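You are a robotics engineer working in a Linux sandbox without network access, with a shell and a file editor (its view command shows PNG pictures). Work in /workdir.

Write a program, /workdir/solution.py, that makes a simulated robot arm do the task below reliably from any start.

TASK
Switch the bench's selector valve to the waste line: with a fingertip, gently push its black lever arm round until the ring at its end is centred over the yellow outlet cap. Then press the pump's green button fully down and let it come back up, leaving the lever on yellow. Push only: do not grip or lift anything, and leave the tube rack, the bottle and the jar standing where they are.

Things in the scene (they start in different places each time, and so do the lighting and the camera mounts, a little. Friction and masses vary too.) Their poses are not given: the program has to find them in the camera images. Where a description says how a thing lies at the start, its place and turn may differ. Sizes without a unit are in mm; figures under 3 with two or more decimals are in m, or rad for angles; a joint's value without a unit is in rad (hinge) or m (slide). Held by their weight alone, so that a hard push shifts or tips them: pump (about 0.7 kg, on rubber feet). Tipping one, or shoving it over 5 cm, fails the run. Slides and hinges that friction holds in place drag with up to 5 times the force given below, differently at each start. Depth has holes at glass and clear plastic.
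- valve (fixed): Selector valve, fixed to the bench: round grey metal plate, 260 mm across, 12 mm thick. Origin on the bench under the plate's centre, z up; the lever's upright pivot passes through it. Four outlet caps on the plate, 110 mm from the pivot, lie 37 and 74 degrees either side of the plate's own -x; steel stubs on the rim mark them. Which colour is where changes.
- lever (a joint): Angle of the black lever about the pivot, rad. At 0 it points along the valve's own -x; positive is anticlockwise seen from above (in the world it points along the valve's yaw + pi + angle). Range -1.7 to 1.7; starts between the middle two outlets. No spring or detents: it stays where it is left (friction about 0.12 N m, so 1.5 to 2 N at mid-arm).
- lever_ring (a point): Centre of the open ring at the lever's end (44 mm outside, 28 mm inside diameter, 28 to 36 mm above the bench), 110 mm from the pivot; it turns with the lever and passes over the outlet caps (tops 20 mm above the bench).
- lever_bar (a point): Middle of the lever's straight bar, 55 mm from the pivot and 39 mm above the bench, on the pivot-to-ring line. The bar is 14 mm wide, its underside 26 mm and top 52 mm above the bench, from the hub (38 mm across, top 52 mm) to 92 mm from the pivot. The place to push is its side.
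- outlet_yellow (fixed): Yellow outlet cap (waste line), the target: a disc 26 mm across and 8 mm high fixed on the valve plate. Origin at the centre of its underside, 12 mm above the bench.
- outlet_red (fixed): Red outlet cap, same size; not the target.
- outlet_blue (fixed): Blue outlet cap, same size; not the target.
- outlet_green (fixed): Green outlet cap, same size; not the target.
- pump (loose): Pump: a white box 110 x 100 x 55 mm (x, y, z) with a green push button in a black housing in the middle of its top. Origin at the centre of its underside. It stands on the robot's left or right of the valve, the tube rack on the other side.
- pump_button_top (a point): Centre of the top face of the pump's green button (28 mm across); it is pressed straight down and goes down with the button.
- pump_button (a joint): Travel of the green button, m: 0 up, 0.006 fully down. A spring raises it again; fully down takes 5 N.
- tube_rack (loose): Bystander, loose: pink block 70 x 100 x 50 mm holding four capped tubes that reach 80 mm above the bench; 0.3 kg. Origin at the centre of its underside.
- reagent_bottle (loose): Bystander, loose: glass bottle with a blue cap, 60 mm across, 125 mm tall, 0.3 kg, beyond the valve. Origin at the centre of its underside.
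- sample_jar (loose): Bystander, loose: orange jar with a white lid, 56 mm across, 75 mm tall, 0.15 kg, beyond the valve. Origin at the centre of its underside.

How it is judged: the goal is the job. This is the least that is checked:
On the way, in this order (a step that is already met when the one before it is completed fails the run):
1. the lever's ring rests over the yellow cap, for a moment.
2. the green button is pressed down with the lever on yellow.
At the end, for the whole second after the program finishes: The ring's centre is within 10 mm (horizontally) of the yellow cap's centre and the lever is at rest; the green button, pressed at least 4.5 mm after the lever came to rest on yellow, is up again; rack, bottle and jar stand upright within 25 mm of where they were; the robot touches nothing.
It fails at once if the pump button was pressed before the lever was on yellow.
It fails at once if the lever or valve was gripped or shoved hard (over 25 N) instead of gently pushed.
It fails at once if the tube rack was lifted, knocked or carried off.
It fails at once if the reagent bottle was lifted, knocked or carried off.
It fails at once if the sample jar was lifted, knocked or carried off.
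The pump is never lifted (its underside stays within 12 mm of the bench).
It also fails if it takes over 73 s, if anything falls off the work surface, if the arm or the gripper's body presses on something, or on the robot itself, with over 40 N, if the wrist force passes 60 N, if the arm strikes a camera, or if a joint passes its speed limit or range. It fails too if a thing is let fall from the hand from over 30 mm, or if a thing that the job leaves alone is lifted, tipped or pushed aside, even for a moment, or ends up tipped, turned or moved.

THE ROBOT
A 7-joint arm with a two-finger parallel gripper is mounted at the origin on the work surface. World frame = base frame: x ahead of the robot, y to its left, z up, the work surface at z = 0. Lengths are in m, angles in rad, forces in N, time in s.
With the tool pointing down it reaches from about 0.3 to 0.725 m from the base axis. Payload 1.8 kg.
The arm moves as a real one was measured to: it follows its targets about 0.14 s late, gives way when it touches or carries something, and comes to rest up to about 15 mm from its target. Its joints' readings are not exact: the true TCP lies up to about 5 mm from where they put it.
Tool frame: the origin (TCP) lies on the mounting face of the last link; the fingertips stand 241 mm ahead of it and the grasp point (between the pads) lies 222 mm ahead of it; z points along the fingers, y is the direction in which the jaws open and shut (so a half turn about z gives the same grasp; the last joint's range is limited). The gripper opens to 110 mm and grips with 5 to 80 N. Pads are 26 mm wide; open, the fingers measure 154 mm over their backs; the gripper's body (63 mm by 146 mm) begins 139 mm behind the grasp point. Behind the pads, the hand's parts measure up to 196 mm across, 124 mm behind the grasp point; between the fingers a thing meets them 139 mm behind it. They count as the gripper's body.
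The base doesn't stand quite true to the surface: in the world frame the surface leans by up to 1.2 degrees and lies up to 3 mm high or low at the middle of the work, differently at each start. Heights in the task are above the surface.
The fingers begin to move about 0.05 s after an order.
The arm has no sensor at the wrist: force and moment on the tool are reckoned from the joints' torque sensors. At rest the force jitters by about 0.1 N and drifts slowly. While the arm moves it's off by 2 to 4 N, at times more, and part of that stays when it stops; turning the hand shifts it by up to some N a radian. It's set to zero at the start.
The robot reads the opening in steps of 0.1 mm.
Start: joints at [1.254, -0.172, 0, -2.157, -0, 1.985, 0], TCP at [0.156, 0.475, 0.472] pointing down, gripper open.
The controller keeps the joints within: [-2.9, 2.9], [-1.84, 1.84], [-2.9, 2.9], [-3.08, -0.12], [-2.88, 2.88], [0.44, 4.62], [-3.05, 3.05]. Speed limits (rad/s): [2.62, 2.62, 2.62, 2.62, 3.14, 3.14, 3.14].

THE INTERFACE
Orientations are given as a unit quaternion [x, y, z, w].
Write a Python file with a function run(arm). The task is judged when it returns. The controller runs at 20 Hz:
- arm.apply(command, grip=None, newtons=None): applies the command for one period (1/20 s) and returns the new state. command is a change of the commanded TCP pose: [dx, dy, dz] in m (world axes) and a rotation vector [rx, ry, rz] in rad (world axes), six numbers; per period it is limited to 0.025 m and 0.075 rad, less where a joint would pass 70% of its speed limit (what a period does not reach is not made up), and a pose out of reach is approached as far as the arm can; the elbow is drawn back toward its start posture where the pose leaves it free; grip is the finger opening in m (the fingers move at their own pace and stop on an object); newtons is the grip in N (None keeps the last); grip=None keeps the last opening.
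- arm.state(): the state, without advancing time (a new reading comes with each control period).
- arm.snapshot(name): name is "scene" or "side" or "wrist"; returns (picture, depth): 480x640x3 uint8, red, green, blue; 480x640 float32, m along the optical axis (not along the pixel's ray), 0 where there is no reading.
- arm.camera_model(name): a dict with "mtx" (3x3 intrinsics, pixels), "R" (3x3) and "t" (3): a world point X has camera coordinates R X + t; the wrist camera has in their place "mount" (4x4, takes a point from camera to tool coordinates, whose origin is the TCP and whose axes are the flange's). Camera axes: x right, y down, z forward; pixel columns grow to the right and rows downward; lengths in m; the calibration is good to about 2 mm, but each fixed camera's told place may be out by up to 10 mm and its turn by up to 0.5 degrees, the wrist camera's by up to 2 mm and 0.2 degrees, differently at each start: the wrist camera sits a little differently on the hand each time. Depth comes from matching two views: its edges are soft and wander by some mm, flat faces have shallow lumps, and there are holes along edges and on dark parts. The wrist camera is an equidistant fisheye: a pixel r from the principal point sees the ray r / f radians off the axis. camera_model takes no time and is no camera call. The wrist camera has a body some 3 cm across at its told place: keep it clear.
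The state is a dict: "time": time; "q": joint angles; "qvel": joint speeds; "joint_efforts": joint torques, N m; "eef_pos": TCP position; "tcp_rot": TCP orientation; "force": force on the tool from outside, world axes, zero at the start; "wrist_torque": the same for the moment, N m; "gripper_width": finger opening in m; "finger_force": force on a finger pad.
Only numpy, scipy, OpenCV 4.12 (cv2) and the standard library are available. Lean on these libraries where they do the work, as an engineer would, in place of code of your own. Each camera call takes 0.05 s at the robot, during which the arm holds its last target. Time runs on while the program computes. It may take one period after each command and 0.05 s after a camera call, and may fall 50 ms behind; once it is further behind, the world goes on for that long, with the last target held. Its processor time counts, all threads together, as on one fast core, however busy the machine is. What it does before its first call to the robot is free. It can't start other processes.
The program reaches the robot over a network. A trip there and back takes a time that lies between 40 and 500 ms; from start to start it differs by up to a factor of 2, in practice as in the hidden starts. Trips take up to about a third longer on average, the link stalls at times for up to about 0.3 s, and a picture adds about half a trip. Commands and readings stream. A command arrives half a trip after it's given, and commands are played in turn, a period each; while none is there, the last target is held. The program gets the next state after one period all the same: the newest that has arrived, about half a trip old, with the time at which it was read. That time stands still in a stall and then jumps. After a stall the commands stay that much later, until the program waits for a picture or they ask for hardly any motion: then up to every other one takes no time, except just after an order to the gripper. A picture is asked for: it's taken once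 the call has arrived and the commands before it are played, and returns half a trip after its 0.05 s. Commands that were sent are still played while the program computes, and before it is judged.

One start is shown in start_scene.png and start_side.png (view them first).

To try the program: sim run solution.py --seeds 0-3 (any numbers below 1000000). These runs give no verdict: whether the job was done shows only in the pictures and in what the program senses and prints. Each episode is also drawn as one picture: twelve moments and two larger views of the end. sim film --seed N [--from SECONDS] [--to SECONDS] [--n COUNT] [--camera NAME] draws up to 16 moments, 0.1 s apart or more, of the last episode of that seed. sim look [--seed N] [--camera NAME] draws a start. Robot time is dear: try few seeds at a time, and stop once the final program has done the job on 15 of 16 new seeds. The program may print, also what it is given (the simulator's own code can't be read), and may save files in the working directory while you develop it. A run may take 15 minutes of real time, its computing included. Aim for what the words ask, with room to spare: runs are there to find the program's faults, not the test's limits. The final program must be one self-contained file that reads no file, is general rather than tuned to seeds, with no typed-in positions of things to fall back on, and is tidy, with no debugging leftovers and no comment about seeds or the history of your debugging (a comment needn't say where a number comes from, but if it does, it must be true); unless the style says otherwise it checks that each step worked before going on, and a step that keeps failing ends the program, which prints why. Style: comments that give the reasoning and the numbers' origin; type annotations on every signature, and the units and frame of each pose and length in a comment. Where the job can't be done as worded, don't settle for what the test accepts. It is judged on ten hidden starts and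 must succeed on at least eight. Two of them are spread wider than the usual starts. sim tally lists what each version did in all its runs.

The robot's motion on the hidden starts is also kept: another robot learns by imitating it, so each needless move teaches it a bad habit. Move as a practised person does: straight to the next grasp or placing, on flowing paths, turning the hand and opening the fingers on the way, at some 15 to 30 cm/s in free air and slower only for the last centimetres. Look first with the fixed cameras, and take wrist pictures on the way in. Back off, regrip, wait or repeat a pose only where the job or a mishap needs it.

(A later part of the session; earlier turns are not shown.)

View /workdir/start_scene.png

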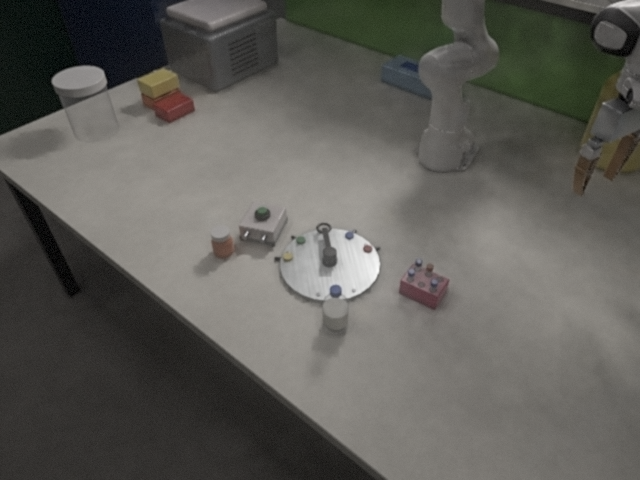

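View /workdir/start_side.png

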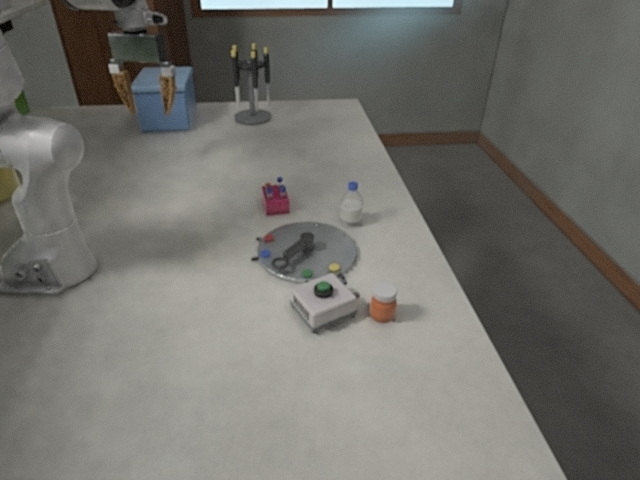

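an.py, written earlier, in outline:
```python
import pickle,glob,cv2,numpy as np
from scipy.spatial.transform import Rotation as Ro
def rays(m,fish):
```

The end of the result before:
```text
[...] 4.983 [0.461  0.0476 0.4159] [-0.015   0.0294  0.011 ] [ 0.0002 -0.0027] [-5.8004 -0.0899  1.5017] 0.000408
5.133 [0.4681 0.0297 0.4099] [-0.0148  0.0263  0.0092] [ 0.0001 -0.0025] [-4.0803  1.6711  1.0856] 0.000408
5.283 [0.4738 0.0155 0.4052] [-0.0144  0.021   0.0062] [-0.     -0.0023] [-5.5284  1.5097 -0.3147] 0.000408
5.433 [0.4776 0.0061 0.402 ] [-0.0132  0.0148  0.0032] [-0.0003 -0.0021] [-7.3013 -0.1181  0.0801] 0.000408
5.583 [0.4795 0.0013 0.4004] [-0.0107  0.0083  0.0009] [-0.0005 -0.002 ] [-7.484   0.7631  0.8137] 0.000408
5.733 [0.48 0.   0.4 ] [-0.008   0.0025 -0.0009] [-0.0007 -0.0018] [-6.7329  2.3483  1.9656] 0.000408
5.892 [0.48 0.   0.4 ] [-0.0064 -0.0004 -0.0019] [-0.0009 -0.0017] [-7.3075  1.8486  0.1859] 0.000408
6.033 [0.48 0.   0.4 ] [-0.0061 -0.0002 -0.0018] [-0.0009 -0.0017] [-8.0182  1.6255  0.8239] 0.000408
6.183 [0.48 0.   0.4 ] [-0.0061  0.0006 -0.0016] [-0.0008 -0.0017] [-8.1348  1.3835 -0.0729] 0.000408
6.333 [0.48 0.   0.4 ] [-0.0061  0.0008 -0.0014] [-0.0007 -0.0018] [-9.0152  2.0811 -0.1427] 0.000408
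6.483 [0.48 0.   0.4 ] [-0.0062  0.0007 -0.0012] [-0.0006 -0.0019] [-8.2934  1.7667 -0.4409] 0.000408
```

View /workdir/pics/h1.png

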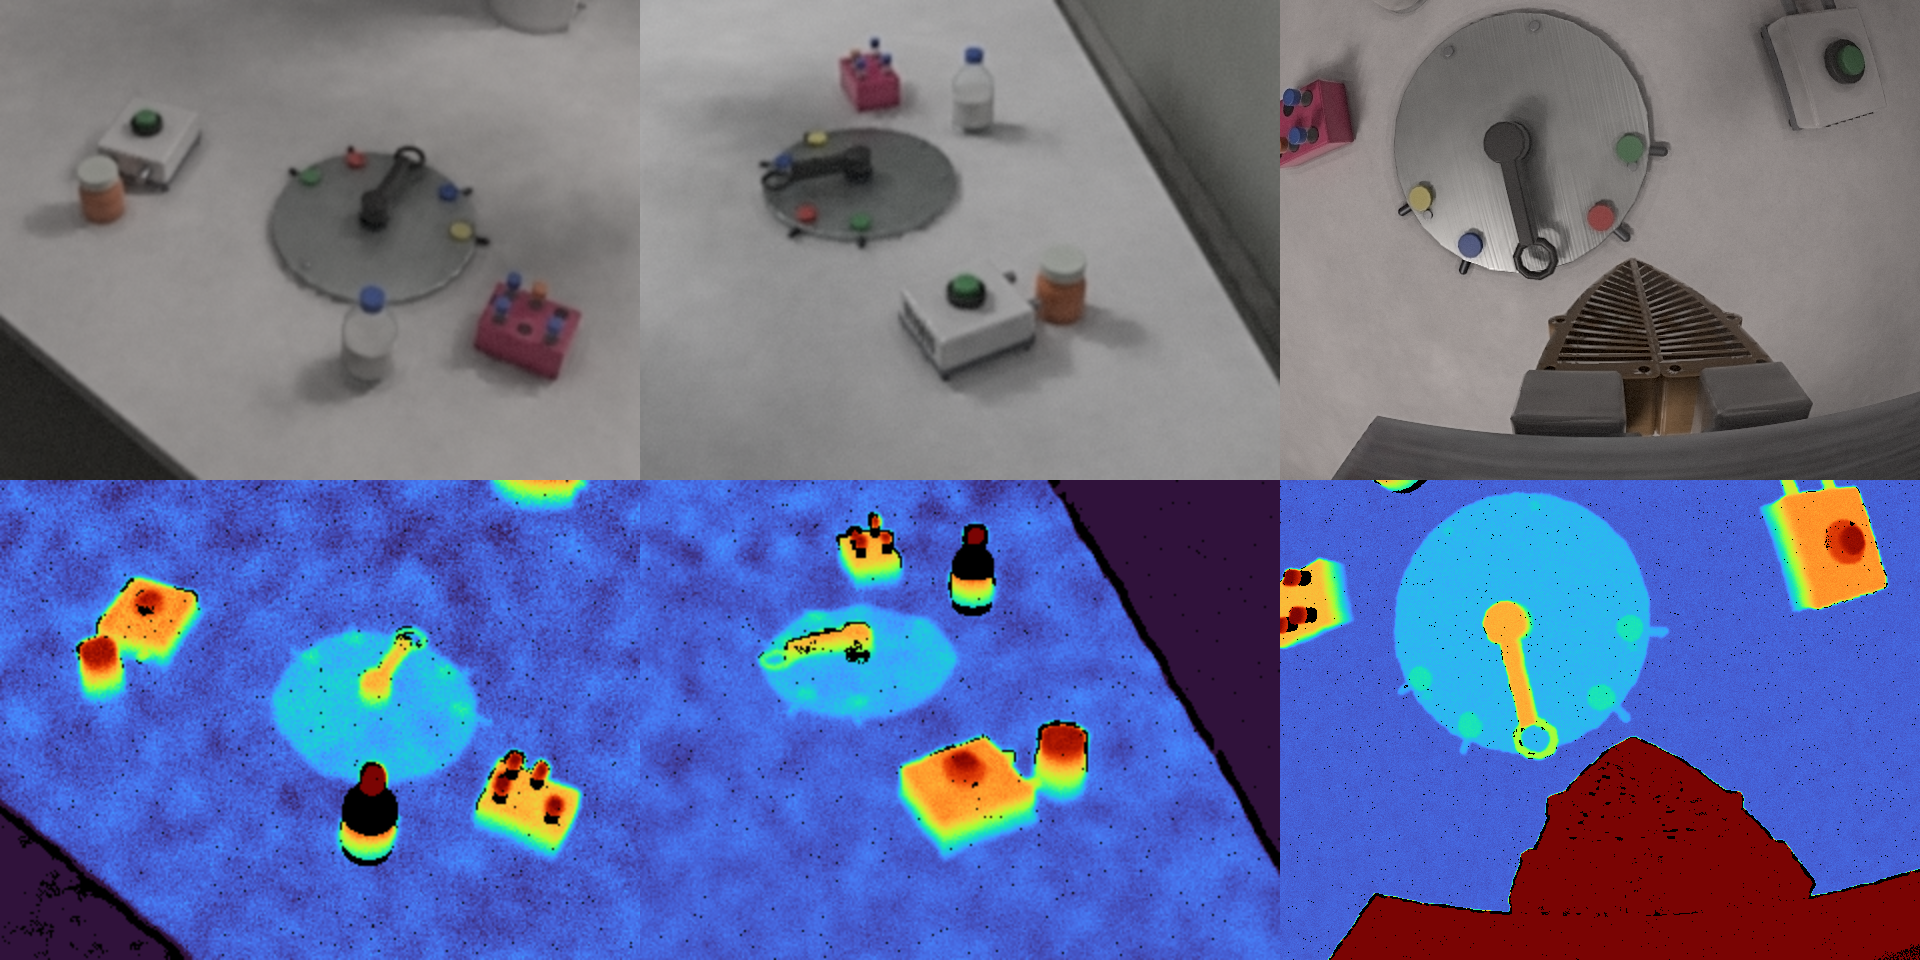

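```bash
cd /workdir; cat > an2.py <<'E'
from an import *
D=pickle.load(open(sorted(glob.glob('data/probe*'))[1],'rb'))
P,im,ok=cloud(D,4);H=P[...,2]-(P[...,0]-.55)*-.0104-P[...,1]*.0072-.0029
r=np.hypot(P[...,0]-.6465,P[...,1]+.2068)
for a in np.arange(0,.036,.002):
    m=ok&(r>a)&(r<a+.002)&(H>.04);print(round(a,3),m.sum(),np.percentile(H[m],[20,50,80]),np.median(im[m],0))
cv2.imwrite('pics/z.png',np.hstack([cv2.resize(im[0:160,460:620,::-1],None,fx=4,fy=4),cv2.resize(im[220:380,270:430,::-1],None,fx=4,fy=4)]))
E
python3 an2.py; for s in 2 3 4 5 6 7; do sim look --seed $s --camera scene; done; ls pics
```

View /workdir/pics/z.png

```text
0.0 10 [0.0762 0.077  0.0779] [52.  72.5 52.5]
0.002 35 [0.0769 0.0776 0.078 ] [52. 72. 52.]
0.004 51 [0.0764 0.0773 0.0778] [52. 73. 53.]
0.006 77 [0.0768 0.0775 0.078 ] [53. 73. 53.]
0.008 95 [0.0766 0.0772 0.078 ] [53. 72. 53.]
0.01 154 [0.073  0.0762 0.0773] [53. 70. 53.]
0.012 205 [0.0681 0.0724 0.0757] [43. 54. 42.]
0.014 128 [0.0674 0.0682 0.0719] [37. 38. 34.]
0.016 143 [0.067  0.0676 0.0684] [38. 36. 35.]
0.018 172 [0.0647 0.0669 0.0679] [41.  39.  37.5]
0.02 309 [0.0566 0.0629 0.0669] [46. 43. 42.]
0.022 259 [0.0552 0.0567 0.0633] [82. 78. 77.]
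0.024 184 [0.0548 0.0556 0.0565] [95. 90. 89.]
0.026 206 [0.0548 0.0555 0.0564] [100.  95.  94.]
0.028 245 [0.0549 0.0555 0.0562] [104.  99.  98.]
0.03 259 [0.0549 0.0556 0.0562] [106. 101. 100.]
0.032 307 [0.0548 0.0554 0.0561] [108. 103. 101.]
0.034 313 [0.0548 0.0554 0.0561] [109. 104. 103.]
picture: /workdir/pics/look_1.png
picture: /workdir/pics/look_2.png
picture: /workdir/pics/look_3.png
picture: /workdir/pics/look_4.png
picture: /workdir/pics/look_5.png
picture: /workdir/pics/look_6.png
a0.png
a1.png
b0.png
b1.png
film_2_0.png
film_2_1.png
h0.png
h1.png
look_1.png
look_2.png
look_3.png
look_4.png
look_5.png
look_6.png
z.png
```

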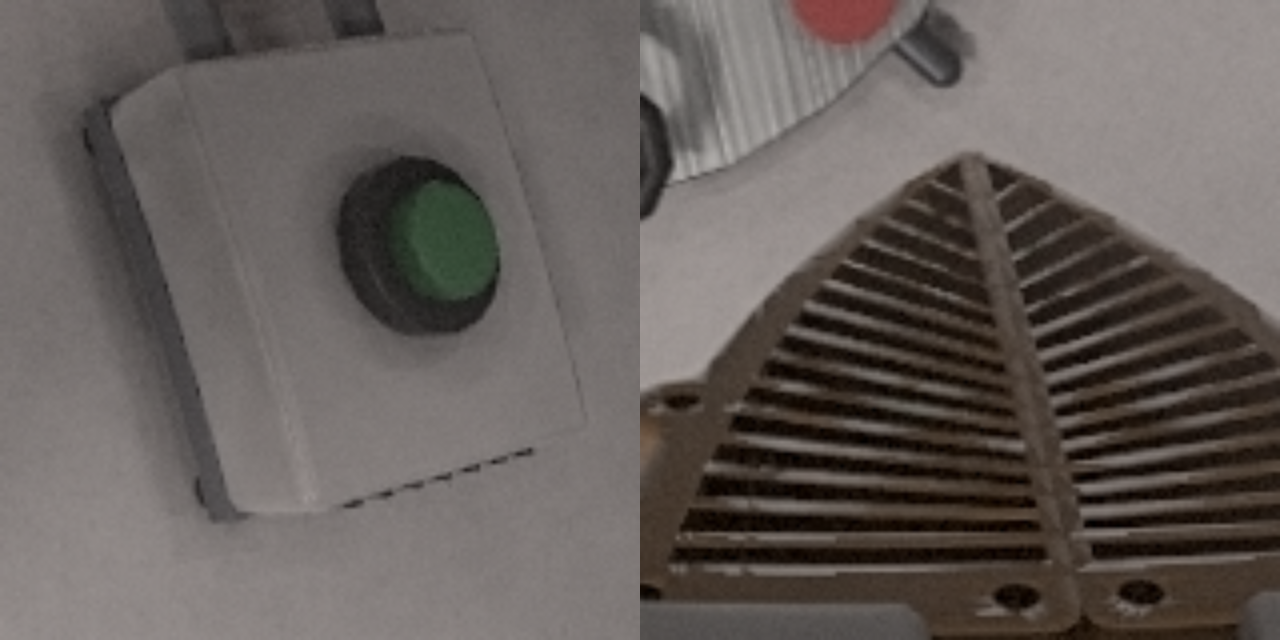

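```bash
cd /workdir; python3 -c "
import cv2,numpy as np
a=[cv2.imread(f'pics/look_{i}.png') for i in range(1,7)];print(a[0].shape)
a=[cv2.resize(x[140:400,160:520],None,fx=1.6,fy=1.6) for x in a]
cv2.imwrite('pics/z.png',np.vstack([np.hstack(a[:3]),np.hstack(a[3:])]))"
```

View /workdir/pics/z.png

```text
(480, 640, 3)
```

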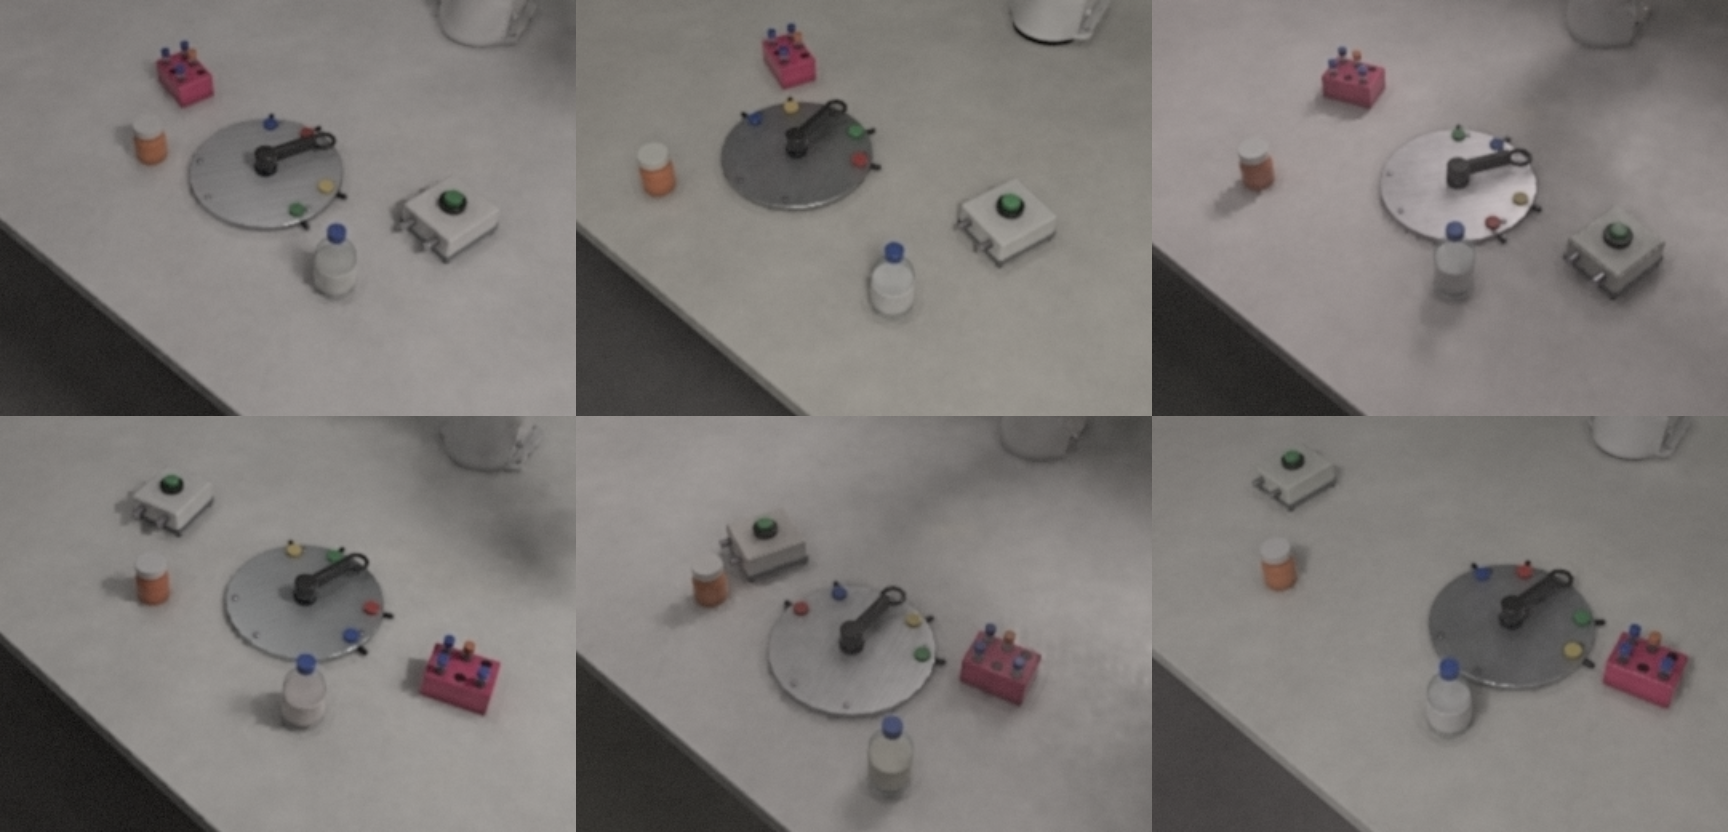

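```bash
cd /workdir; cat > solution.py <<'E'
"""Push the selector valve's lever onto the yellow outlet, then press the pump's button.

The fixed cameras give a rough layout; wrist pictures, taken where the hand slows down
anyway, give the last millimetres. The shut fingers form a wedge with two flat sides: the
side under the wrist camera pushes the lever, so the fingers never hide it, and the wedge's
edge presses the button.

Lengths are in m, angles in rad, forces in N. Positions are in the world frame unless a
comment says otherwise. A "height" is measured from the bench, which leans a little. A
"bearing" is a direction in the world's xy plane, anticlockwise from +x; the hand's "yaw"
is the bearing of its tool x axis, with the fingers pointing down.
"""
from dataclasses import dataclass
from typing import Any

import cv2
import numpy as np
from scipy.ndimage import gaussian_filter1d
from scipy.optimize import least_squares
from scipy.spatial.transform import Rotation
from scipy.special import expit

# Sizes from the task description, m.
PLATE_RADIUS, PLATE_TOP = 0.130, 0.012
OUTLET_RADIUS, CAP_TOP = 0.110, 0.020  # pivot to cap (and to ring); height
HUB_RADIUS, BAR_HALF_WIDTH, BAR_END, BAR_TOP = 0.019, 0.007, 0.092, 0.052
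PUMP_TOP, BUTTON_RADIUS, BUTTON_TRAVEL = 0.055, 0.014, 0.006
TIP_AHEAD, FINGER_HALF_WIDTH = 0.241, 0.013  # along tool z; along tool x
BUTTON_TOP = 0.077  # height, measured in wrist depth pictures

# The push. Lengths in m.
PUSH_RADIUS = 0.066  # from the pivot: the wedge clears both the hub and the ring
PUSH_HEIGHT = 0.031  # of the tip: 21 mm of overlap with the bar, 11 mm above the caps
LOOK_HEIGHT = 0.095  # of the tip: over the lever, with the whole valve in the wrist's view
ENTRY_GAP = 0.016  # finger to bar on the way down: several times the wrist camera's error
STOP_SHORT = np.radians(4.0)  # a push cannot be undone from the same side, so look first
ON_TARGET = np.radians(1.6)  # 3 mm at the ring, of the 10 mm allowed
STILL_ON_TARGET = np.radians(4.5)  # 9 mm at the ring, for the coarser fixed cameras
MAX_YAW = 2.4  # rad: keeps the last joint well inside its range

# The press. Lengths in m.
TRAVEL_HEIGHT = 0.150  # of the tip: above the tallest thing, the 125 mm bottle
BUTTON_HOVER = 0.055  # tip above the button for the wrist pictures
PRESS_EXTRA = 0.008  # aimed beyond the button's stop, because the arm gives way
FULLY_DOWN = 0.0052  # seen travel that counts as the full 6 mm, given the depth's noise

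# Motion.
PERIOD = 0.05  # s
FREE_SPEED, NEAR_SPEED, PUSH_SPEED, FINE_SPEED = 0.28, 0.12, 0.07, 0.03  # m/s
ACCELERATION = 0.6  # m/s^2
YAW_RATE = 1.3  # rad/s, under the controller's 1.5
FORCE_LIMIT = 19.0  # N: over a stiff lever's 9 N plus the estimate's error, under 25 N
TRIES = 3


class StepFailed(Exception):
    """A step could not be done; the message says why."""


def unit(bearing: float | np.ndarray) -> np.ndarray:
    """Unit xy vector(s) of the bearing(s), rad."""
    return np.stack([np.cos(bearing), np.sin(bearing)], axis=-1)


def bearing_of(vector: np.ndarray) -> float:
    """Bearing of a world vector in [0, 2 pi), which has no jump within the lever's range."""
    return float(np.arctan2(vector[1], vector[0]) % (2 * np.pi))


def wrap(angle: float) -> float:
    """The same angle in [-pi, pi)."""
    return (angle + np.pi) % (2 * np.pi) - np.pi


# ---------------------------------------------------------------- seeing


@dataclass
class View:
    """One picture as a list of pixels, cut down to the work area."""

    eye: np.ndarray  # camera centre, world, m
    rays: np.ndarray  # (n, 3) directions, world
    points: np.ndarray  # (n, 3) world, m; NaN in the depth's holes
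    height: np.ndarray  # (n,) above the bench, m; NaN in the depth's holes
    colour: np.ndarray  # (n, 3) RGB, scaled so that the bench is (1, 1, 1)
    bench: np.ndarray  # plane z = bench . (x, y, 1), world, m

    def on_level(self, height: float) -> np.ndarray:
        """(n, 2) world xy, m, where the rays meet a level: sharper than the depth's edges."""
        normal = np.array([-self.bench[0], -self.bench[1], 1.0])
        reach = (self.bench[2] + height - self.eye @ normal) / (self.rays @ normal)
        return self.eye[:2] + reach[:, None] * self.rays[:, :2]

    def may_be(self, height: float, slack: float) -> np.ndarray:
        """Pixels whose depth does not contradict this height (m); holes pass."""
        return ~(np.abs(self.height - height) > slack)


def above(bench: np.ndarray, xy: np.ndarray, height: float) -> np.ndarray:
    """World point(s), m, at this height over world xy on the bench plane."""
    z = xy @ bench[:2] + bench[2] + height
    return np.concatenate([xy, np.asarray(z)[..., None]], axis=-1)


def fit_bench(points: np.ndarray) -> np.ndarray:
    """Plane z = p . (x, y, 1) through world points (m) that mostly lie on the bench."""
    design = np.c_[points[:, :2], np.ones(len(points))]
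    plane = np.array([0.0, 0.0, np.median(points[:, 2])])
    for band in (0.015, 0.008, 0.005, 0.003, 0.003):  # m, narrowing to the depth's noise
        near = np.abs(design @ plane - points[:, 2]) < band
        plane = np.linalg.lstsq(design[near], points[near, 2], rcond=None)[0]
    return plane


class Cameras:
    """Turns snapshots into Views."""

    def __init__(self, arm: Any) -> None:
        self.arm = arm
        self.models = {name: arm.camera_model(name) for name in ("scene", "side", "wrist")}
        # The wrist camera is so near that every other pixel still gives about 1.4 mm.
        self.strides = {"scene": 1, "side": 1, "wrist": 2}
        self.rays = {name: self._pixel_rays(name) for name in self.models}

    def _pixel_rays(self, name: str) -> np.ndarray:
        """(n, 3) rays of unit depth, camera frame."""
        mtx, stride = self.models[name]["mtx"], self.strides[name]
        rows, columns = np.mgrid[0:480:stride, 0:640:stride].reshape(2, -1)
        x, y = (columns - mtx[0, 2]) / mtx[0, 0], (rows - mtx[1, 2]) / mtx[1, 1]
        if name == "wrist":  # equidistant fisheye
            off_axis = np.maximum(np.hypot(x, y), 1e-9)
            x, y = np.array([x, y]) * np.tan(off_axis) / off_axis
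        return np.c_[x, y, np.ones_like(x)]

    def look(self, name: str, pivot: np.ndarray | None = None) -> View:
        """Take a picture. pivot (world xy, m) keeps the valve's plate out of the bench fit."""
        picture, depth = self.arm.snapshot(name)
        model, stride = self.models[name], self.strides[name]
        if name == "wrist":
            state = self.arm.state()
            tool = Rotation.from_quat(state["tcp_rot"]).as_matrix()
            turn = tool @ model["mount"][:3, :3]
            eye = state["eef_pos"] + tool @ model["mount"][:3, 3]
        else:
            turn, eye = model["R"].T, -model["R"].T @ model["t"]
        rays = self.rays[name] @ turn.T
        # Keep what the arm could reach, with room for the plate and for parallax.
        ground = eye[:2] - eye[2] * rays[:, :2] / np.minimum(rays[:, 2:], -1e-6)
        keep = (ground[:, 0] > 0.15) & (ground[:, 0] < 0.9) & (np.abs(ground[:, 1]) < 0.65)
        rays = rays[keep]
        depth = depth[::stride, ::stride].ravel()[keep]
        colour = picture[::stride, ::stride].reshape(-1, 3)[keep].astype(np.float32)
        points = eye + rays * np.where(depth > 0, depth, np.nan)[:, None]

        sample = points[::11]
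        low = np.abs(sample[:, 2]) < 0.03
        if pivot is not None:
            low &= np.linalg.norm(sample[:, :2] - pivot, axis=1) > PLATE_RADIUS + 0.015
        if low.sum() < 100:
            raise StepFailed(f"the {name} camera does not see the bench")
        bench = fit_bench(sample[low])
        height = points[:, 2] - points[:, :2] @ bench[:2] - bench[2]
        return View(eye, rays, points, height, colour / np.median(colour[::11][low], axis=0), bench)


def find_blob(xy: np.ndarray, radius: float) -> np.ndarray | None:
    """Centre (world xy, m) of the cluster of about this radius (m) that holds most of xy."""
    if len(xy) < 6:
        return None
    seeds = xy[:: 1 + len(xy) // 100]
    support = (np.linalg.norm(seeds[:, None] - xy, axis=2) < radius).sum(axis=1)
    if support.max() < 6:
        return None
    centre = seeds[support.argmax()]
    for _ in range(3):
        centre = xy[np.linalg.norm(xy - centre, axis=1) < 1.4 * radius].mean(axis=0)
    return centre


def is_green(view: View) -> np.ndarray:
    """Pixels that are clearly greener than the bench."""
    red, green, blue = view.colour.T
    return (green > 1.16 * np.maximum(red, blue)) & (green > 0.15)


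def find_button(view: View) -> np.ndarray | None:
    """World xy, m, of the button: the green thing at its height (the green cap is lower)."""
    at_height = np.abs(view.height - BUTTON_TOP) < 0.012
    return find_blob(view.on_level(BUTTON_TOP)[is_green(view) & at_height], BUTTON_RADIUS)


def button_heights(view: View, button: np.ndarray) -> tuple[float, float]:
    """The button top's world z, and how far it stands above the pump's lid, both m."""
    away = np.linalg.norm(view.points[:, :2] - button, axis=1)
    # The rim is left out: the depth is soft there.
    top = is_green(view) & (away < BUTTON_RADIUS + 0.005) & (view.height > PUMP_TOP)
    lid = (away > 0.027) & (away < 0.042) & (np.abs(view.height - PUMP_TOP) < 0.006)
    if top.sum() < 8 or lid.sum() < 30:
        raise StepFailed("the wrist camera cannot measure the button's height")
    proud = np.median(view.height[top]) - np.median(view.height[lid])
    return float(np.median(view.points[top, 2])), float(proud)


def find_yellow(view: View, pivot: np.ndarray) -> float | None:
    """Bearing of the yellow cap from the pivot (world xy, m)."""
    red, green, blue = view.colour.T
    # Red and green both well over blue; the orange and brown things have less green.
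    yellow = (np.minimum(red, green) > 1.22 * blue) & (green > 0.8 * red) & (green < 1.15 * red)
    xy = view.on_level(CAP_TOP)[yellow & view.may_be(CAP_TOP, 0.012)] - pivot
    on_circle = np.abs(np.linalg.norm(xy, axis=1) - OUTLET_RADIUS) < 0.025
    cap = find_blob(xy[on_circle], 0.013)  # the cap's radius
    return None if cap is None else bearing_of(cap)


def find_plate(view: View) -> np.ndarray | None:
    """World xy, m, of the place where a plate-sized disc covers most plate-high points."""
    cell = 0.005  # m
    xy = view.points[np.abs(view.height - PLATE_TOP) < 0.005, :2]
    if len(xy) < 200:
        return None
    corner = xy.min(axis=0)
    cells = ((xy - corner) / cell).astype(int)
    grid = np.zeros(cells.max(axis=0) + 1, np.float32)
    grid[cells[:, 0], cells[:, 1]] = 1.0
    size = 2 * round(PLATE_RADIUS / cell) + 1
    disc = cv2.getStructuringElement(cv2.MORPH_ELLIPSE, (size, size)).astype(np.float32)
    cover = cv2.filter2D(grid, -1, disc / disc.sum(), borderType=cv2.BORDER_CONSTANT)
    if cover.max() < 0.25:  # a slanted view leaves some cells of the real plate empty
        return None
    return corner + cell * (np.array(np.unravel_index(cover.argmax(), cover.shape)) + 0.5)


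@dataclass
class Lever:
    """The lever's pose."""

    pivot: np.ndarray  # world xy, m
    bearing: float  # pivot to ring, rad


def outline_distance(xy: np.ndarray, pose: np.ndarray) -> np.ndarray:
    """Distance (m) of world xy outside the hub and bar, posed at (x, y, bearing)."""
    offset = xy - pose[:2]
    along, across = offset @ unit(pose[2]), offset @ unit(pose[2] + np.pi / 2)
    bar = np.maximum(np.abs(across) - BAR_HALF_WIDTH, np.abs(along - BAR_END / 2) - BAR_END / 2)
    return np.minimum(bar, np.hypot(along, across) - HUB_RADIUS)


def find_lever(view: View, pivot: np.ndarray, tip: np.ndarray) -> Lever | None:
    """Fit the outline of hub and bar to the pixels that are as high as their top.

    pivot is a guess (world xy, m); tip is the fingertip (world, m). Holes, the fingers and
    anything higher than the lever are left out, so a partly hidden lever still fits.
    """
    xy = view.on_level(BAR_TOP)
    finger = np.linalg.norm(view.points - tip - (0, 0, 0.015), axis=1) < 0.028
    usable = (np.linalg.norm(xy - pivot, axis=1) < 0.115) & (view.height < BAR_TOP + 0.008)
    usable &= ~finger
    xy, on_top = xy[usable], view.height[usable] > BAR_TOP - 0.010
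    spokes = xy[on_top] - pivot
    spokes = spokes[np.linalg.norm(spokes, axis=1) > 2 * HUB_RADIUS]
    if len(spokes) < 15:
        return None
    pose = np.r_[pivot, bearing_of(np.median(spokes, axis=0)), 0.0]

    def mismatch(guess: np.ndarray, near: np.ndarray, softness: float) -> np.ndarray:
        # The fourth value swells the outline (m), as the depth's soft edges do.
        return expit((guess[3] - outline_distance(xy[near], guess)) / softness) - on_top[near]

    for softness in (0.004, 0.001):  # m: a wide catch first, then a sharp fit
        near = np.flatnonzero(outline_distance(xy, pose) < 0.005 + 4 * softness)
        if len(near) < 50:
            return None
        pose = least_squares(mismatch, pose, args=(near, softness), x_scale=(1, 1, 15, 1),
                             ftol=1e-4, max_nfev=15).x
    distance = outline_distance(xy, pose)
    inside, outside = distance < -0.002, (distance > 0.004) & (distance < 0.012)
    if inside.sum() < 20 or on_top[inside].mean() < 0.75 or on_top[outside].mean() > 0.25:
        return None
    return Lever(pose[:2], float(pose[2]))


# ---------------------------------------------------------------- moving


def bezier(*controls: np.ndarray) -> np.ndarray:
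    """(60, 3) points on the Bezier curve of the world control points, m."""
    share = np.linspace(0, 1, 60)[:, None, None]
    points = np.array(controls, float)[None]
    while points.shape[1] > 1:
        points = (1 - share) * points[:, :-1] + share * points[:, 1:]
    return points[:, 0]


def up(rise: float) -> np.ndarray:
    """A vertical step, m."""
    return np.array([0.0, 0.0, rise])


def leg(points: np.ndarray, yaw: float | np.ndarray, speed: float | np.ndarray) -> np.ndarray:
    """A stretch of path as rows of tip x, y, z (world, m), yaw (rad) and top speed (m/s)."""
    return np.c_[points, np.broadcast_to(yaw, len(points)), np.broadcast_to(speed, len(points))]


def turning(points: np.ndarray, start: float, end: float) -> np.ndarray:
    """Yaws (rad) that turn evenly along the points and are done shortly before their end."""
    gone = np.r_[0, np.cumsum(np.linalg.norm(np.diff(points, axis=0), axis=1))]
    return np.interp(gone, [0, 0.93 * gone[-1]], [start, end])


def time_path(path: np.ndarray) -> np.ndarray:
    """One row of x, y, z, yaw per period, from rest to rest within the limits."""
    # Count turning as distance too, so that a turn on the spot also takes time.
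    steps = np.diff(path[:, :4], axis=0)
    gone = np.r_[0, np.cumsum(np.linalg.norm(steps * (1, 1, 1, 0.01), axis=1) + 1e-9)]
    grid, spacing = np.linspace(0, gone[-1], 300, retstep=True)
    path = np.column_stack([np.interp(grid, gone, column) for column in path.T])
    turn = np.abs(np.gradient(path[:, 3], spacing))
    limit = np.minimum(path[:, 4], YAW_RATE / np.maximum(turn, 1e-6))
    limit[[0, -1]] = 0.0
    # The fastest speed from which every other point's limit can still be kept.
    speed = np.sqrt((limit**2 + 2 * ACCELERATION * np.abs(grid[:, None] - grid)).min(axis=1))
    times = np.r_[0, np.cumsum(2 * spacing / (speed[1:] + speed[:-1]))]
    ticks = np.arange(-PERIOD, times[-1] + 3 * PERIOD, PERIOD)
    rows = np.column_stack([np.interp(ticks, times, column) for column in path[:, :4].T])
    return gaussian_filter1d(rows, 1.0, axis=0, mode="nearest", radius=2)


class Hand:
    """Leads the tip of the shut fingers along paths, pointing down."""

    def __init__(self, arm: Any) -> None:
        self.arm = arm
        state = arm.state()
        # The controller's target, rebuilt from the changes sent to it: TCP, world, m.
        self.sent_position = np.array(state["eef_pos"], float)
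        self.sent_rotation = Rotation.from_quat(state["tcp_rot"])
        self.aim = self.tip()  # where the tip is meant to be, world, m
        self.yaw = wrap(bearing_of(self.sent_rotation.apply((1, 0, 0))))
        self.trim = np.zeros(3)  # added to the aim to make up for the arm's sag, world, m

    def tip(self) -> np.ndarray:
        """The fingertip by the joints' readings, world, m."""
        state = self.arm.state()
        return state["eef_pos"] + Rotation.from_quat(state["tcp_rot"]).apply((0, 0, TIP_AHEAD))

    def follow(self, *legs: np.ndarray, guarded: bool = True) -> None:
        """Run through the legs without stopping between them; give up on a hard contact."""
        force_before = np.array(self.arm.state()["force"])
        for row in time_path(np.vstack(legs)):
            self.aim, self.yaw = row[:3], float(row[3])
            position = self.aim + self.trim + up(TIP_AHEAD)
            rotation = Rotation.from_euler("xz", (np.pi, self.yaw))
            turn = (rotation * self.sent_rotation.inv()).as_rotvec()
            state = self.arm.apply(np.r_[position - self.sent_position, turn], grip=0.0)
            self.sent_position, self.sent_rotation = position, rotation
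            force = np.linalg.norm(state["force"] - force_before)
            if guarded and force > FORCE_LIMIT:
                raise StepFailed(f"the hand met an unexpected force of {force:.0f} N")

    def come_to_rest(self) -> None:
        """Let the lagging arm catch up, so that a picture and its pose belong together."""
        for _ in range(20):
            before, then = self.tip(), self.arm.state()["time"]
            elapsed = self.arm.apply(np.zeros(6))["time"] - then  # zero while the link stalls
            near = np.linalg.norm(self.tip() - self.aim) < 0.03
            if near and np.linalg.norm(self.tip() - before) < 0.012 * elapsed:  # m/s
                return

    def learn_sag(self) -> None:
        """At rest in free air: take the gap between aim and tip into the trim."""
        tip = self.tip()
        self.trim += self.aim - tip
        self.aim = tip


# ---------------------------------------------------------------- the job


class Job:
    """The steps of the task, each checked with a picture."""

    def __init__(self, arm: Any) -> None:
        self.cameras = Cameras(arm)
        self.hand = Hand(arm)
        # yellow is the cap's bearing from the pivot; button is world xy, m.
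        self.bench, self.lever, self.yellow, self.button = self.survey()

    def survey(self) -> tuple[np.ndarray, Lever, float, np.ndarray]:
        """The rough layout: each thing is averaged over the fixed cameras that see it."""
        benches, pivots, bearings, yellows, buttons = [], [], [], [], []
        for _ in range(TRIES):
            for name in ("scene", "side"):
                view = self.cameras.look(name)
                benches.append(view.bench)
                if (button := find_button(view)) is not None:
                    buttons.append(button)
                if (plate := find_plate(view)) is None:
                    continue
                if (lever := find_lever(view, plate, self.hand.tip())) is not None:
                    pivots.append(lever.pivot)
                    bearings.append(lever.bearing)
                if (yellow := find_yellow(view, plate)) is not None:
                    yellows.append(yellow)
            if pivots and yellows and buttons:
                lever = Lever(np.mean(pivots, axis=0), float(np.mean(bearings)))
                return np.mean(benches, axis=0), lever, float(np.mean(yellows)), np.mean(buttons, axis=0)
        found = {"lever": pivots, "yellow cap": yellows, "button": buttons}
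        missing = ", ".join(name for name, seen in found.items() if not seen)
        raise StepFailed(f"the fixed cameras do not show: {missing}")

    def behind_bar(self, bearing: float | np.ndarray, sense: float, gap: float, height: float) -> np.ndarray:
        """Tip position(s), world, m, with the finger's side a gap (m) behind a bar at this
        bearing. sense is +1 for an anticlockwise push and -1 for a clockwise one."""
        back = (BAR_HALF_WIDTH + FINGER_HALF_WIDTH + gap) * unit(bearing - sense * np.pi / 2)
        return above(self.bench, self.lever.pivot + PUSH_RADIUS * unit(bearing) + back, height)

    @staticmethod
    def push_yaw(bearing: float | np.ndarray, sense: float) -> float | np.ndarray:
        """The yaw that lays the finger's flat side on a bar at this bearing."""
        return np.clip(wrap(bearing + sense * np.pi / 2), -MAX_YAW, MAX_YAW)

    def arc(self, start: float, end: float, sense: float, speed: float) -> np.ndarray:
        """The leg that pushes the bar from one bearing to another."""
        bearings = np.linspace(start, end, 40)
        return leg(self.behind_bar(bearings, sense, 0.0, PUSH_HEIGHT), self.push_yaw(bearings, sense), speed)

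    def look_at_lever(self, with_yellow: bool) -> None:
        """Renew the lever's pose, and if asked the yellow cap's, from a wrist picture."""
        self.hand.come_to_rest()
        for _ in range(TRIES):
            view = self.cameras.look("wrist", self.lever.pivot)
            lever = find_lever(view, self.lever.pivot, self.hand.tip())
            if lever is None:
                continue
            if not with_yellow:
                self.lever.bearing = lever.bearing
                return
            # A cap that the ring already covers keeps its earlier bearing.
            covered = abs(lever.bearing - self.yellow) < 0.3
            yellow = self.yellow if covered else find_yellow(view, lever.pivot)
            if yellow is not None:
                self.bench, self.lever, self.yellow = view.bench, lever, yellow
                return
        raise StepFailed("the wrist camera does not show the lever and the yellow cap")

    def fly_to(self, goal: np.ndarray, yaw: float, back_off: np.ndarray | None = None) -> None:
        """Arch over the bench to goal (tip, world, m), turning the hand on the way.

        back_off (world, m) is a step away from the lever, made while starting to rise."""
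        hand, legs = self.hand, []
        start = hand.aim
        if back_off is not None:
            # Rise clear of the bar before turning or crossing it.
            clear = above(self.bench, (start + back_off)[:2], BAR_TOP + 0.025)
            legs.append(leg(bezier(start, start + back_off, clear), hand.yaw, NEAR_SPEED))
            start = clear
        # Control points this high keep the middle of the arch above TRAVEL_HEIGHT.
        top = above(self.bench, goal[:2], TRAVEL_HEIGHT + 0.025)[2]
        if np.linalg.norm((goal - start)[:2]) < 0.15:  # a hop that stays over the plate
            top = goal[2] + 0.01
        leave = [start] if start[2] > top else [start, np.r_[start[:2], top]]
        points = bezier(*leave, np.r_[goal[:2], top], goal)
        hand.follow(*legs, leg(points, turning(points, hand.yaw, yaw), FREE_SPEED))

    def push_once(self, sense: float) -> None:
        """From over the bar's trailing side: drop in and push until on yellow or past it."""
        hand, start = self.hand, self.lever.bearing
        hand.learn_sag()
        entry = self.behind_bar(start, sense, ENTRY_GAP, PUSH_HEIGHT)
        touch = self.behind_bar(start, sense, 0.0, PUSH_HEIGHT)
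        # The doubled corner holds the gap until the tip is below the bar's top.
        drop = bezier(hand.aim, entry + up(0.04), entry, entry, touch)
        pushed = start + sense * max(sense * (self.yellow - start) - STOP_SHORT, 0.005)
        hand.follow(leg(drop, turning(drop, hand.yaw, self.push_yaw(start, sense)),
                        np.linspace(NEAR_SPEED * 1.5, FINE_SPEED, len(drop))),
                    self.arc(start, pushed, sense, PUSH_SPEED))
        # The arm now leans on the lever, so what it is moved further, the lever moves too.
        for _ in range(2 * TRIES):
            self.look_at_lever(with_yellow=False)
            left = self.yellow - self.lever.bearing
            if sense * left < ON_TARGET:
                return
            if abs(pushed - self.lever.bearing) > 0.7:  # 46 mm: more than the arm gives way
                raise StepFailed("the lever does not follow the finger")
            hand.follow(self.arc(pushed, pushed + left, sense, FINE_SPEED))
            pushed += left
        raise StepFailed("the lever stays short of the yellow cap")

    def set_lever(self) -> np.ndarray | None:
        """Bring the ring over yellow; returns the step (world, m) that frees the finger."""
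        back_off = None
        for _ in range(TRIES):
            sense = float(np.sign(self.yellow - self.lever.bearing))
            self.fly_to(self.behind_bar(self.lever.bearing, sense, ENTRY_GAP, LOOK_HEIGHT),
                        self.push_yaw(self.lever.bearing, sense), back_off)
            back_off = None
            self.look_at_lever(with_yellow=True)
            if sense * (self.yellow - self.lever.bearing) > ON_TARGET:
                self.push_once(sense)
                # Undo the arm's lean as well, or the finger would drag on the bar.
                lean = max((self.hand.aim - self.hand.tip())[:2] @ unit(self.hand.yaw), 0.0)
                back_off = np.r_[-(lean + 0.012) * unit(self.hand.yaw), 0.0]
            # Going round to the other side is only worth it for a clear overshoot.
            if abs(self.yellow - self.lever.bearing) < 2 * ON_TARGET:
                return back_off
        raise StepFailed("the lever keeps ending up beside the yellow cap")

    def lever_is_on_yellow(self) -> bool:
        """With the hand at the pump: check the lever, first with the camera not behind it."""
        names = ("side", "scene") if self.button[1] > self.lever.pivot[1] else ("scene", "side")
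        seen = []
        for name in names:
            lever = find_lever(self.cameras.look(name), self.lever.pivot, self.hand.tip())
            if lever is not None:
                if abs(lever.bearing - self.yellow) < STILL_ON_TARGET:
                    return True
                seen.append(lever.bearing)
        # If neither sees it, the wrist's last reading stands.
        if seen:
            self.lever.bearing = float(np.mean(seen))
        return not seen

    def go_to_pump(self) -> None:
        """Set the lever and come to hover over the button with the lever still on yellow."""
        for _ in range(TRIES):
            back_off = self.set_lever()
            hover = above(self.bench, self.button, BUTTON_TOP + BUTTON_HOVER)
            self.fly_to(hover, self.hand.yaw, back_off)
            if self.lever_is_on_yellow():
                return
        raise StepFailed("the lever does not stay on yellow")

    def look_at_button(self) -> tuple[float, float]:
        """Renew the button's xy; returns its top's world z and its height over the lid, m."""
        self.hand.come_to_rest()
        for _ in range(TRIES):
            view = self.cameras.look("wrist", self.lever.pivot)
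            if (button := find_button(view)) is not None:
                self.button = button
                return button_heights(view, button)
        raise StepFailed("the wrist camera does not show the button")

    def press_button(self) -> None:
        """Press the button to its stop, rise, and see that it has come up again."""
        hand = self.hand
        top_z, proud_before = self.look_at_button()
        for _ in range(TRIES):
            hand.learn_sag()
            top = np.r_[self.button, top_z]
            slow_from, bottom = top + up(0.008), top - up(BUTTON_TRAVEL + PRESS_EXTRA)
            hand.follow(leg(bezier(hand.aim, top + up(0.04), top + up(0.03), slow_from), hand.yaw, NEAR_SPEED),
                        leg(bezier(slow_from, bottom), hand.yaw, FINE_SPEED))
            for deeper in range(TRIES):
                if deeper:
                    hand.follow(leg(bezier(hand.aim, hand.aim - up(0.004)), hand.yaw, FINE_SPEED))
                hand.come_to_rest()
                view = self.cameras.look("wrist", self.lever.pivot)
                travel = proud_before - button_heights(view, self.button)[1]
                if travel > FULLY_DOWN:
                    break
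            self.rise_to(top_z + BUTTON_HOVER)
            top_z, proud = self.look_at_button()
            if proud < proud_before - 0.002:
                raise StepFailed("the button did not come back up")
            if travel > FULLY_DOWN:
                print(f"Lever {OUTLET_RADIUS * abs(self.lever.bearing - self.yellow) * 1000:.1f} mm from "
                      f"the yellow cap's centre; button pressed {travel * 1000:.1f} mm and up again.")
                return
        raise StepFailed("the button does not go fully down")

    def rise_to(self, z: float) -> None:
        """Lift the tip straight up to this world z, m. Unloading trips no force guard."""
        hand = self.hand
        hand.follow(leg(bezier(hand.aim, np.r_[hand.aim[:2], z]), hand.yaw, FREE_SPEED), guarded=False)

    def let_go(self) -> None:
        """After a failure: take the load off the fingers and lift them clear."""
        hand = self.hand
        tip = hand.tip()
        clear = np.r_[tip[:2], max(tip[2], TRAVEL_HEIGHT)]
        hand.follow(leg(bezier(hand.aim, tip, tip, clear + up(0.01)), hand.yaw, NEAR_SPEED), guarded=False)


def run(arm: Any) -> None:
    """Do the task, or print why it had to stop."""
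    job = None
    try:
        job = Job(arm)
        job.go_to_pump()
        job.press_button()
    except StepFailed as reason:
        print(f"Stopped: {reason}.")
        if job is not None:
            job.let_go()
E
cat > off.py <<'E'
import pickle,glob,time,numpy as np,solution as S
np.set_printoptions(precision=4,suppress=True,linewidth=160)
class Fake:
    def __init__(s,D):s.D=D
    def camera_model(s,n):return s.D['models'][n]
    def snapshot(s,n):return s.sh[1],s.sh[2]
    def state(s):return s.sh[3]
def views(f):
    D=pickle.load(open(f,'rb'));a=Fake(D);C=S.Cameras(a);piv=None
    for sh in D['shots']:
        a.sh=sh;t=time.process_time()
        try:v=C.look(sh[0],piv)
        except S.StepFailed as e:print(e);continue
        tip=S.Hand(a).tip();t1=time.process_time()-t
        yield D,sh,v,tip,t1
        if piv is None:piv=S.find_plate(v)
if __name__=='__main__':
  import sys
  for f in sys.argv[1:]:
    print(f)
    for D,sh,v,tip,t1 in views(f):
        t=time.process_time();p=S.find_plate(v);L=y=None
        if p is not None:
            L=S.find_lever(v,p,tip);y=S.find_yellow(v,L.pivot if L else p)
        print(sh[0],'%.2f'%sh[3]['time'],'plate',p,L and (L.pivot,round(np.degrees(L.bearing),2)),'yel',y and round(np.degrees(y),2),'btn',S.find_button(v),'ms %d %d'%(t1*1e3,(time.process_time()-t)*1e3))
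E
OMP_NUM_THREADS=1 python3 off.py data/probe*
```

```text
data/probe_2168225.pkl
scene 0.13 plate [0.5161 0.0761] (array([0.523 , 0.0778]), np.float64(158.69)) yel 189.6 btn [0.5521 0.359 ] ms 93 81
side 0.27 plate [0.5249 0.0713] (array([0.5213, 0.0618]), np.float64(154.62)) yel 188.54 btn [0.5543 0.3318] ms 54 69
wrist 0.47 plate None None yel None btn None ms 16 10
wrist 3.86 plate [0.5271 0.0714] (array([0.5275, 0.0747]), np.float64(157.46)) yel 189.62 btn None ms 23 76
wrist 6.74 plate [0.5319 0.0708] (array([0.5297, 0.0705]), np.float64(158.41)) yel 189.26 btn None ms 23 71
scene 6.89 plate [0.5174 0.0778] (array([0.5225, 0.0788]), np.float64(160.79)) yel 190.15 btn [0.5522 0.3581] ms 73 63
side 7.07 plate [0.521 0.076] (array([0.5242, 0.063 ]), np.float64(156.36)) yel 189.19 btn [0.5537 0.3342] ms 39 56
data/probe_2168228.pkl
scene 0.12 plate [0.5522 0.1035] (array([0.5578, 0.1068]), np.float64(191.81)) yel 120.81 btn [ 0.6541 -0.1989] ms 129 64
side 0.26 plate [0.5491 0.0944] (array([0.5483, 0.0891]), np.float64(192.92)) yel 118.74 btn [ 0.6462 -0.2225] ms 79 54
wrist 0.42 plate None None yel None btn None ms 12 12
wrist 3.78 plate [0.5482 0.1003] (array([0.5483, 0.1051]), np.float64(193.01)) yel 118.38 btn None ms 19 77
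wrist 6.64 plate [0.5533 0.1029] (array([0.5518, 0.1001]), np.float64(192.25)) yel 117.91 btn [ 0.6443 -0.2045] ms 26 80
scene 6.79 plate [0.5496 0.1045] (array([0.5615, 0.1075]), np.float64(192.17)) yel 122.41 btn [ 0.6554 -0.1985] ms 56 84
side 6.94 plate [0.5517 0.0951] (array([0.5465, 0.0897]), np.float64(194.05)) yel 117.52 btn [ 0.6457 -0.2225] ms 58 70
```

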